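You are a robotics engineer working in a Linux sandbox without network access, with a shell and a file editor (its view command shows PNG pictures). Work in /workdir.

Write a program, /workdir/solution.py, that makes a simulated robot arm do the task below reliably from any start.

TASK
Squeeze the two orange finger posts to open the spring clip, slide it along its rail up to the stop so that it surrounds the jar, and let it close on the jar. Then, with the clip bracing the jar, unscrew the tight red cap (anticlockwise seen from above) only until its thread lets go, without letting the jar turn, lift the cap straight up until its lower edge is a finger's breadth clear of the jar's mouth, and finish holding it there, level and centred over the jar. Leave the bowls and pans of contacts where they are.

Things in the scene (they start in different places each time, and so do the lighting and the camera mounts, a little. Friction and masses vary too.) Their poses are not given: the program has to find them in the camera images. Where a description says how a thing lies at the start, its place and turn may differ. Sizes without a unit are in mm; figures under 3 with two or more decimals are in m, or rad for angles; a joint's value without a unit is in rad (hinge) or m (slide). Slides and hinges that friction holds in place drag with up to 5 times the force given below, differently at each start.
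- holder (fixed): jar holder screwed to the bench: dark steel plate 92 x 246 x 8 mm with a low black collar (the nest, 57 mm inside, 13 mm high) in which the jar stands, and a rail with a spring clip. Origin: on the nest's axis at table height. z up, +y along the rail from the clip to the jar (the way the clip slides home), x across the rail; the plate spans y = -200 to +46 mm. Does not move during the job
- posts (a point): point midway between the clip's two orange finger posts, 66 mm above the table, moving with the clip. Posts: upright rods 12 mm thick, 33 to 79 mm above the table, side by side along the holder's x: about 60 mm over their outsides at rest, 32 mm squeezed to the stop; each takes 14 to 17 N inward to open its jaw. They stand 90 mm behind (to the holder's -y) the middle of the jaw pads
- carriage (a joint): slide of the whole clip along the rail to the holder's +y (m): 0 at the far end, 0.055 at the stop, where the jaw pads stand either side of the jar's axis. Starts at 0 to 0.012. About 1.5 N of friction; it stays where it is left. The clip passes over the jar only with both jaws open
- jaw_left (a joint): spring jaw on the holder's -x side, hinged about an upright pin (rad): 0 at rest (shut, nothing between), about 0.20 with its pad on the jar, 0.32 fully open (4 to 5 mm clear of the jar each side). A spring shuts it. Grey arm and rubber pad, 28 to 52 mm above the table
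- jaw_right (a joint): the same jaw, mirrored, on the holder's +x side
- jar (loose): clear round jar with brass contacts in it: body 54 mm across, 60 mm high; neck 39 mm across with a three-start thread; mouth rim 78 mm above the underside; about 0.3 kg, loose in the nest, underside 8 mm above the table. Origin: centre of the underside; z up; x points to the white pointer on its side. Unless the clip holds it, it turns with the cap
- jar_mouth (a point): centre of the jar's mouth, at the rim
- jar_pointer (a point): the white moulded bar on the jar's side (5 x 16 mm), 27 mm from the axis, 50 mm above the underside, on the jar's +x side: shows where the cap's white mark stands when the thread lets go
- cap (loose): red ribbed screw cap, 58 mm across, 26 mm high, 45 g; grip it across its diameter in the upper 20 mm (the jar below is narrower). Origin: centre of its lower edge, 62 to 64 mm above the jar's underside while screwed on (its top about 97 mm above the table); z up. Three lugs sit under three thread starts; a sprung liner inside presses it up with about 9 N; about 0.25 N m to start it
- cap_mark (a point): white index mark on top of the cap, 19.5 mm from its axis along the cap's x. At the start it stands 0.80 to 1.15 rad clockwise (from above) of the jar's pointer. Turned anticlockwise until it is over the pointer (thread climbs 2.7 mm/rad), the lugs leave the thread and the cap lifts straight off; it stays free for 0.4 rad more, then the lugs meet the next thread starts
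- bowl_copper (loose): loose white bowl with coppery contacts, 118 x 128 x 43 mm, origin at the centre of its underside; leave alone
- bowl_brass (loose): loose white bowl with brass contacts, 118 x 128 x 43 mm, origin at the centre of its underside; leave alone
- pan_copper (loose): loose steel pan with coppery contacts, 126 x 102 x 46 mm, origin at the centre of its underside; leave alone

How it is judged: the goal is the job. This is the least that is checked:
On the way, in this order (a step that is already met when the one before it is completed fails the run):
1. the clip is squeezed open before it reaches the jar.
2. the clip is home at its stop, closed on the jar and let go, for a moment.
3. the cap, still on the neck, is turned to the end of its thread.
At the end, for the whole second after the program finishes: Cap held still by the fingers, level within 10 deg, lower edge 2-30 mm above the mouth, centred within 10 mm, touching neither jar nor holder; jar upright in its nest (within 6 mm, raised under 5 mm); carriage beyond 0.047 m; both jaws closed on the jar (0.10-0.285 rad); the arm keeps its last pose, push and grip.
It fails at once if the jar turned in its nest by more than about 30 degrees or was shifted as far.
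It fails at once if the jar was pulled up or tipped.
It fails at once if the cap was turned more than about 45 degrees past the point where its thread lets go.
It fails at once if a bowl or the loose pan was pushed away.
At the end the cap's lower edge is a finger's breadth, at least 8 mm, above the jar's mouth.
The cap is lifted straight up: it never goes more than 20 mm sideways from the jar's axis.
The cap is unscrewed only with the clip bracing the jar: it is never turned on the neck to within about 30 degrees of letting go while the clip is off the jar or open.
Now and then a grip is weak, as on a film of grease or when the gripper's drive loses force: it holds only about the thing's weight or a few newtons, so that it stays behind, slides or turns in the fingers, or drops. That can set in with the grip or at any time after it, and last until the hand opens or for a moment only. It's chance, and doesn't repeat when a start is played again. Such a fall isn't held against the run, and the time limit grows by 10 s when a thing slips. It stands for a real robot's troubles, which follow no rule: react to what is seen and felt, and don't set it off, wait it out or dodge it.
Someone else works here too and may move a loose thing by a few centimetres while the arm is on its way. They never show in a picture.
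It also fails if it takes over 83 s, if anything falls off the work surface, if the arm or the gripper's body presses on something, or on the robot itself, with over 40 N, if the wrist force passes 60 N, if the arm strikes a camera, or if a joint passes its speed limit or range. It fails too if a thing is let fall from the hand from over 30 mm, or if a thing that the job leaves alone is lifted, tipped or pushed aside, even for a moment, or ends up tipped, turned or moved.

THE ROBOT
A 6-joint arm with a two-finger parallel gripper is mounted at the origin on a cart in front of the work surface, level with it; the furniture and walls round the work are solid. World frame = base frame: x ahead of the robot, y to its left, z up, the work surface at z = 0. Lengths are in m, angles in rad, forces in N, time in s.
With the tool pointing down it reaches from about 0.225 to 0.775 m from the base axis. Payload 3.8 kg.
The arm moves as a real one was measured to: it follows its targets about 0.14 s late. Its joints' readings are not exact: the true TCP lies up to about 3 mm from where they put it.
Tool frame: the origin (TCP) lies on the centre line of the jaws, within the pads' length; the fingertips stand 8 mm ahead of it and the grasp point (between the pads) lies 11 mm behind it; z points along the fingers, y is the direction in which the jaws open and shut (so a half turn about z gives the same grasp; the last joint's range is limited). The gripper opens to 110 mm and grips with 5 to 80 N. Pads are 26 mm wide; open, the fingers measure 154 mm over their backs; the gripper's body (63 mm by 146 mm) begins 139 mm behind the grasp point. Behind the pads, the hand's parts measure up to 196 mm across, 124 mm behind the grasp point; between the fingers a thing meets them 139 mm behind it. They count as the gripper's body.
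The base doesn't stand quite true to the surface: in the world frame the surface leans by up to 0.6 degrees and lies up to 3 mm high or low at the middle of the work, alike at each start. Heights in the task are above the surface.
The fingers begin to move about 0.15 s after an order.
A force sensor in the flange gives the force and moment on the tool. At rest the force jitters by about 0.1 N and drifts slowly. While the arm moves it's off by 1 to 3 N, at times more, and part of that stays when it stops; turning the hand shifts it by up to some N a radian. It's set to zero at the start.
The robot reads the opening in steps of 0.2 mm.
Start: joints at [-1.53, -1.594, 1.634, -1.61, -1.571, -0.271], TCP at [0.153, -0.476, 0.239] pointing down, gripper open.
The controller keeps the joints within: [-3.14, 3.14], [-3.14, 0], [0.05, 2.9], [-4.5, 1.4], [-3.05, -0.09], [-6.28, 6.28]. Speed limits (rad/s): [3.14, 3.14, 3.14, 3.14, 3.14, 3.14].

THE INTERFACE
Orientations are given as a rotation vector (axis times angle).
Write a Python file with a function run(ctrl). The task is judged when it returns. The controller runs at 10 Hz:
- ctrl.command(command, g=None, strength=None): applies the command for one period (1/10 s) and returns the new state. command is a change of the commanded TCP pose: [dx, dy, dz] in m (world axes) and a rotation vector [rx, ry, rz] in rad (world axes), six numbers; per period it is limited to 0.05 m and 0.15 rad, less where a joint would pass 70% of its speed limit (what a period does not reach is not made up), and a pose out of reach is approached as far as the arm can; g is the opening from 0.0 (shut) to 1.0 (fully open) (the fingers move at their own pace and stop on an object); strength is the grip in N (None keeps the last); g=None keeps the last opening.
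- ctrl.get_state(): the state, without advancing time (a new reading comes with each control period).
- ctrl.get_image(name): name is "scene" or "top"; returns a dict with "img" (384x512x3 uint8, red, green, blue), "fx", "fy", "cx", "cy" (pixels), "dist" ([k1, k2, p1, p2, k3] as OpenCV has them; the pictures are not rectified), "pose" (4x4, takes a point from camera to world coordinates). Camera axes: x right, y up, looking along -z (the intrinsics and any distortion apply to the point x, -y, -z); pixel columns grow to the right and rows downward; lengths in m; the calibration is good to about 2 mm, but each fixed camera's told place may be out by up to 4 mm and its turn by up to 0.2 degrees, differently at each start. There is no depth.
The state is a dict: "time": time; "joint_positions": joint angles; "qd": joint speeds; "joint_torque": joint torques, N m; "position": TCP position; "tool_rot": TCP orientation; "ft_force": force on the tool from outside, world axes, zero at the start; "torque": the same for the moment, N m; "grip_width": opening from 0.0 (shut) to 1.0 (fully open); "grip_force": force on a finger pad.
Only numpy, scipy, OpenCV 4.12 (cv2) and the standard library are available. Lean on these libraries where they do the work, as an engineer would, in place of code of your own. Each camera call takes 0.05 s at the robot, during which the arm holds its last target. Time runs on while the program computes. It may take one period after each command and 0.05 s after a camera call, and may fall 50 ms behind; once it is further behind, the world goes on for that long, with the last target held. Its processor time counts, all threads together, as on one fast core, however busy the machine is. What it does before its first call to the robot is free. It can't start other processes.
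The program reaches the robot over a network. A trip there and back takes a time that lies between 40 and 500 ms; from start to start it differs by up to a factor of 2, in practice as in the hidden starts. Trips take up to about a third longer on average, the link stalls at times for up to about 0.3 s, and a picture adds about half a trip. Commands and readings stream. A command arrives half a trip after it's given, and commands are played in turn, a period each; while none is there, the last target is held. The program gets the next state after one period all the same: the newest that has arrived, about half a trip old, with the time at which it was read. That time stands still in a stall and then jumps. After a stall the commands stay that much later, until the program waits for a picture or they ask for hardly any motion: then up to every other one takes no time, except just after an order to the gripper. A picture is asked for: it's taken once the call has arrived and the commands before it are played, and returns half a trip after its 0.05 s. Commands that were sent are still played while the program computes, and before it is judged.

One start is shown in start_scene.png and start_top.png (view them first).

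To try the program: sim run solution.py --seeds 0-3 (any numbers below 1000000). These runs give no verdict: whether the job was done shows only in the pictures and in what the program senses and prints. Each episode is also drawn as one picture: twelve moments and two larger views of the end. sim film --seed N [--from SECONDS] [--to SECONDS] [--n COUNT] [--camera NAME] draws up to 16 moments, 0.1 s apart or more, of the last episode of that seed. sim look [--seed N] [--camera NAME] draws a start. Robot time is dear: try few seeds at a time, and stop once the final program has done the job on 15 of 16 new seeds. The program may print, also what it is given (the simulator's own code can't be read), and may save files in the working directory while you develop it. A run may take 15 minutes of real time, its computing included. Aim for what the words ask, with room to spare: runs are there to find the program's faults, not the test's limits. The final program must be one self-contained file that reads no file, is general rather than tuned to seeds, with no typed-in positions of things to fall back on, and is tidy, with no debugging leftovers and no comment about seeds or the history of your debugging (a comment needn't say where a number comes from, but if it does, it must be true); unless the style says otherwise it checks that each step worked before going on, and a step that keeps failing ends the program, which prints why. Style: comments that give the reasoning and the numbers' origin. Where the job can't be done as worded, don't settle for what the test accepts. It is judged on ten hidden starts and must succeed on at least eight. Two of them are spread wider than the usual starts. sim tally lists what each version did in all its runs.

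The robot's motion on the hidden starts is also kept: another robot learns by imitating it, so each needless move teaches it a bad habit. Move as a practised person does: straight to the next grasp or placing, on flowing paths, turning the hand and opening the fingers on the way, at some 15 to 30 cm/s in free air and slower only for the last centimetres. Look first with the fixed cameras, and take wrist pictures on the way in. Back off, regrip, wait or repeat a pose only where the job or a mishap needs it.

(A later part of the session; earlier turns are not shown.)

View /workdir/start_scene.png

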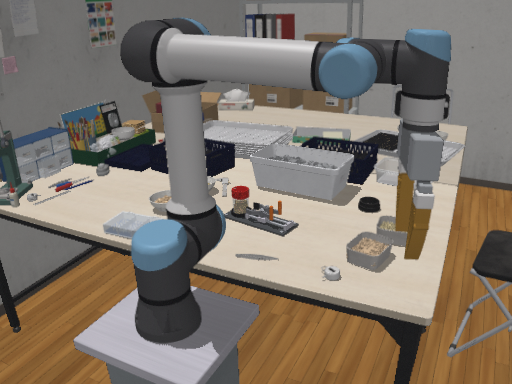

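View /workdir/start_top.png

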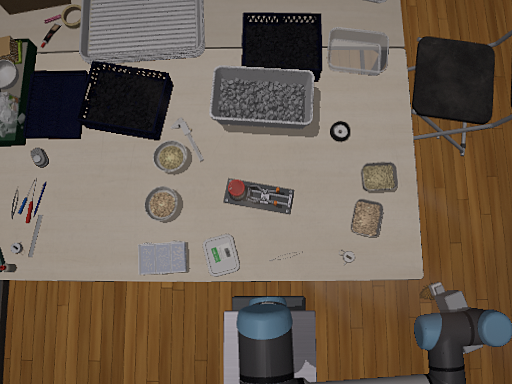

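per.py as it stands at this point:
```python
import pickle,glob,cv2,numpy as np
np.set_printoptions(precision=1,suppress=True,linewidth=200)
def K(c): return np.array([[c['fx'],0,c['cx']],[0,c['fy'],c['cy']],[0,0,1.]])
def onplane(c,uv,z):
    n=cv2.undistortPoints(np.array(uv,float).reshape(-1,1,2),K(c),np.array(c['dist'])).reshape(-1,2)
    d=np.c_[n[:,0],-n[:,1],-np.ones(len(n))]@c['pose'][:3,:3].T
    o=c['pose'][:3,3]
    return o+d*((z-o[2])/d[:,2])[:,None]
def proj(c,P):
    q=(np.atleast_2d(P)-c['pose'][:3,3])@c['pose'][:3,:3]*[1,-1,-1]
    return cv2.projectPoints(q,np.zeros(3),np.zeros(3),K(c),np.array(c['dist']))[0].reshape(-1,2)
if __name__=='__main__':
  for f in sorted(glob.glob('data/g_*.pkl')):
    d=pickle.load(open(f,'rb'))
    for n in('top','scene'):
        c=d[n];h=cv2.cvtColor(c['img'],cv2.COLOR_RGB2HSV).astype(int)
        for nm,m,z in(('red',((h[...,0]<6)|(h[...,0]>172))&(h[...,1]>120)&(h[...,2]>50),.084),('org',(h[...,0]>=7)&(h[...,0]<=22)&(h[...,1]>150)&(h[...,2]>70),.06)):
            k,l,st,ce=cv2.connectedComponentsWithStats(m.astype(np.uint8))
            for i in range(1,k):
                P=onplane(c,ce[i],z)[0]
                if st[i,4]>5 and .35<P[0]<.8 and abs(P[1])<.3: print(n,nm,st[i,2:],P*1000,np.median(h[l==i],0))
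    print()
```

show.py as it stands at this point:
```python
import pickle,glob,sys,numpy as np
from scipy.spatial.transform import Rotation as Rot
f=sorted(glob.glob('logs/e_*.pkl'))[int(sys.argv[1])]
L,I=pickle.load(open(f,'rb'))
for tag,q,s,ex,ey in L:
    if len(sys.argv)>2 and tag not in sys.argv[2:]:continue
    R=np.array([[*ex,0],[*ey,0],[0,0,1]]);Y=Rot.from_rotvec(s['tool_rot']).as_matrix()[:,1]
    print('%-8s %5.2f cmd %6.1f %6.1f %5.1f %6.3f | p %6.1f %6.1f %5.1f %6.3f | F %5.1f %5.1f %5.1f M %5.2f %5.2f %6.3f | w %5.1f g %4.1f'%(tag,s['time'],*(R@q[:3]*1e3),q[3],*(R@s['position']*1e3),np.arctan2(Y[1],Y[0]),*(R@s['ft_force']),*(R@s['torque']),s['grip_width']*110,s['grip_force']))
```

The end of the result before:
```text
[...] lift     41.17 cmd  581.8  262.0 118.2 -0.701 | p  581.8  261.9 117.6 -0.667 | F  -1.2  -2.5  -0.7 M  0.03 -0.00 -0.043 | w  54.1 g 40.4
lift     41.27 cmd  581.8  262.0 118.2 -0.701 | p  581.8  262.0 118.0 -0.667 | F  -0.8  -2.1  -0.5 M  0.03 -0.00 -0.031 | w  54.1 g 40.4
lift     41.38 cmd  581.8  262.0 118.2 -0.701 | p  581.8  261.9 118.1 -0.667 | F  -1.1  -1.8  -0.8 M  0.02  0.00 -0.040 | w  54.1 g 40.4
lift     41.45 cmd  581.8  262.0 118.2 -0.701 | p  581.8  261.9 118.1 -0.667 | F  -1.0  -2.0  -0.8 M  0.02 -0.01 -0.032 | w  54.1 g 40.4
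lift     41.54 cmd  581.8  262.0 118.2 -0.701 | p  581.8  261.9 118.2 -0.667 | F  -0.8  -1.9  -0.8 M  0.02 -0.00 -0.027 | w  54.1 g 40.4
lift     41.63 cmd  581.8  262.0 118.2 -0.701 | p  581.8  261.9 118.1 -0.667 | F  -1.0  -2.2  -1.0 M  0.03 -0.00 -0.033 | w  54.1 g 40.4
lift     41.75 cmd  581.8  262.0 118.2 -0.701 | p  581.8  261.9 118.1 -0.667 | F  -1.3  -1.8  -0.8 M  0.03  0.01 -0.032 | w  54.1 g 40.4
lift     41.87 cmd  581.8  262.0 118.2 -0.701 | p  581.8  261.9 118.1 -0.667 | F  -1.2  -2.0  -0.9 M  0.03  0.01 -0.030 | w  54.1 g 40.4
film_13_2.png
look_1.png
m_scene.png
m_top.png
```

View /workdir/pics/film_13_2.png

```bash
cd /workdir; cat > pics.py <<'E'
import pickle,glob,sys,numpy as np,cv2
from per import proj
f=sorted(glob.glob('logs/e_*.pkl'))[int(sys.argv[1])]
L,I=pickle.load(open(f,'rb'))[:2]
T=[]
for tag,s,d in I:
  for n in d:
    c=d[n];x,y=proj(c,np.r_[I[-1][1]['position'][:2],.09])[0].astype(int)
    t=cv2.resize(c['img'][y-40:y+40,x-40:x+60,::-1],None,fx=4,fy=4,interpolation=cv2.INTER_CUBIC);cv2.putText(t,tag,(5,20),0,.7,(0,255,0),2);T.append(t)
while len(T)%4:T.append(T[0]*0)
cv2.imwrite('pics/p.png',np.vstack([np.hstack(T[i:i+4]) for i in range(0,len(T),4)]))
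E
python3 pics.py -1
```

View /workdir/pics/p.png

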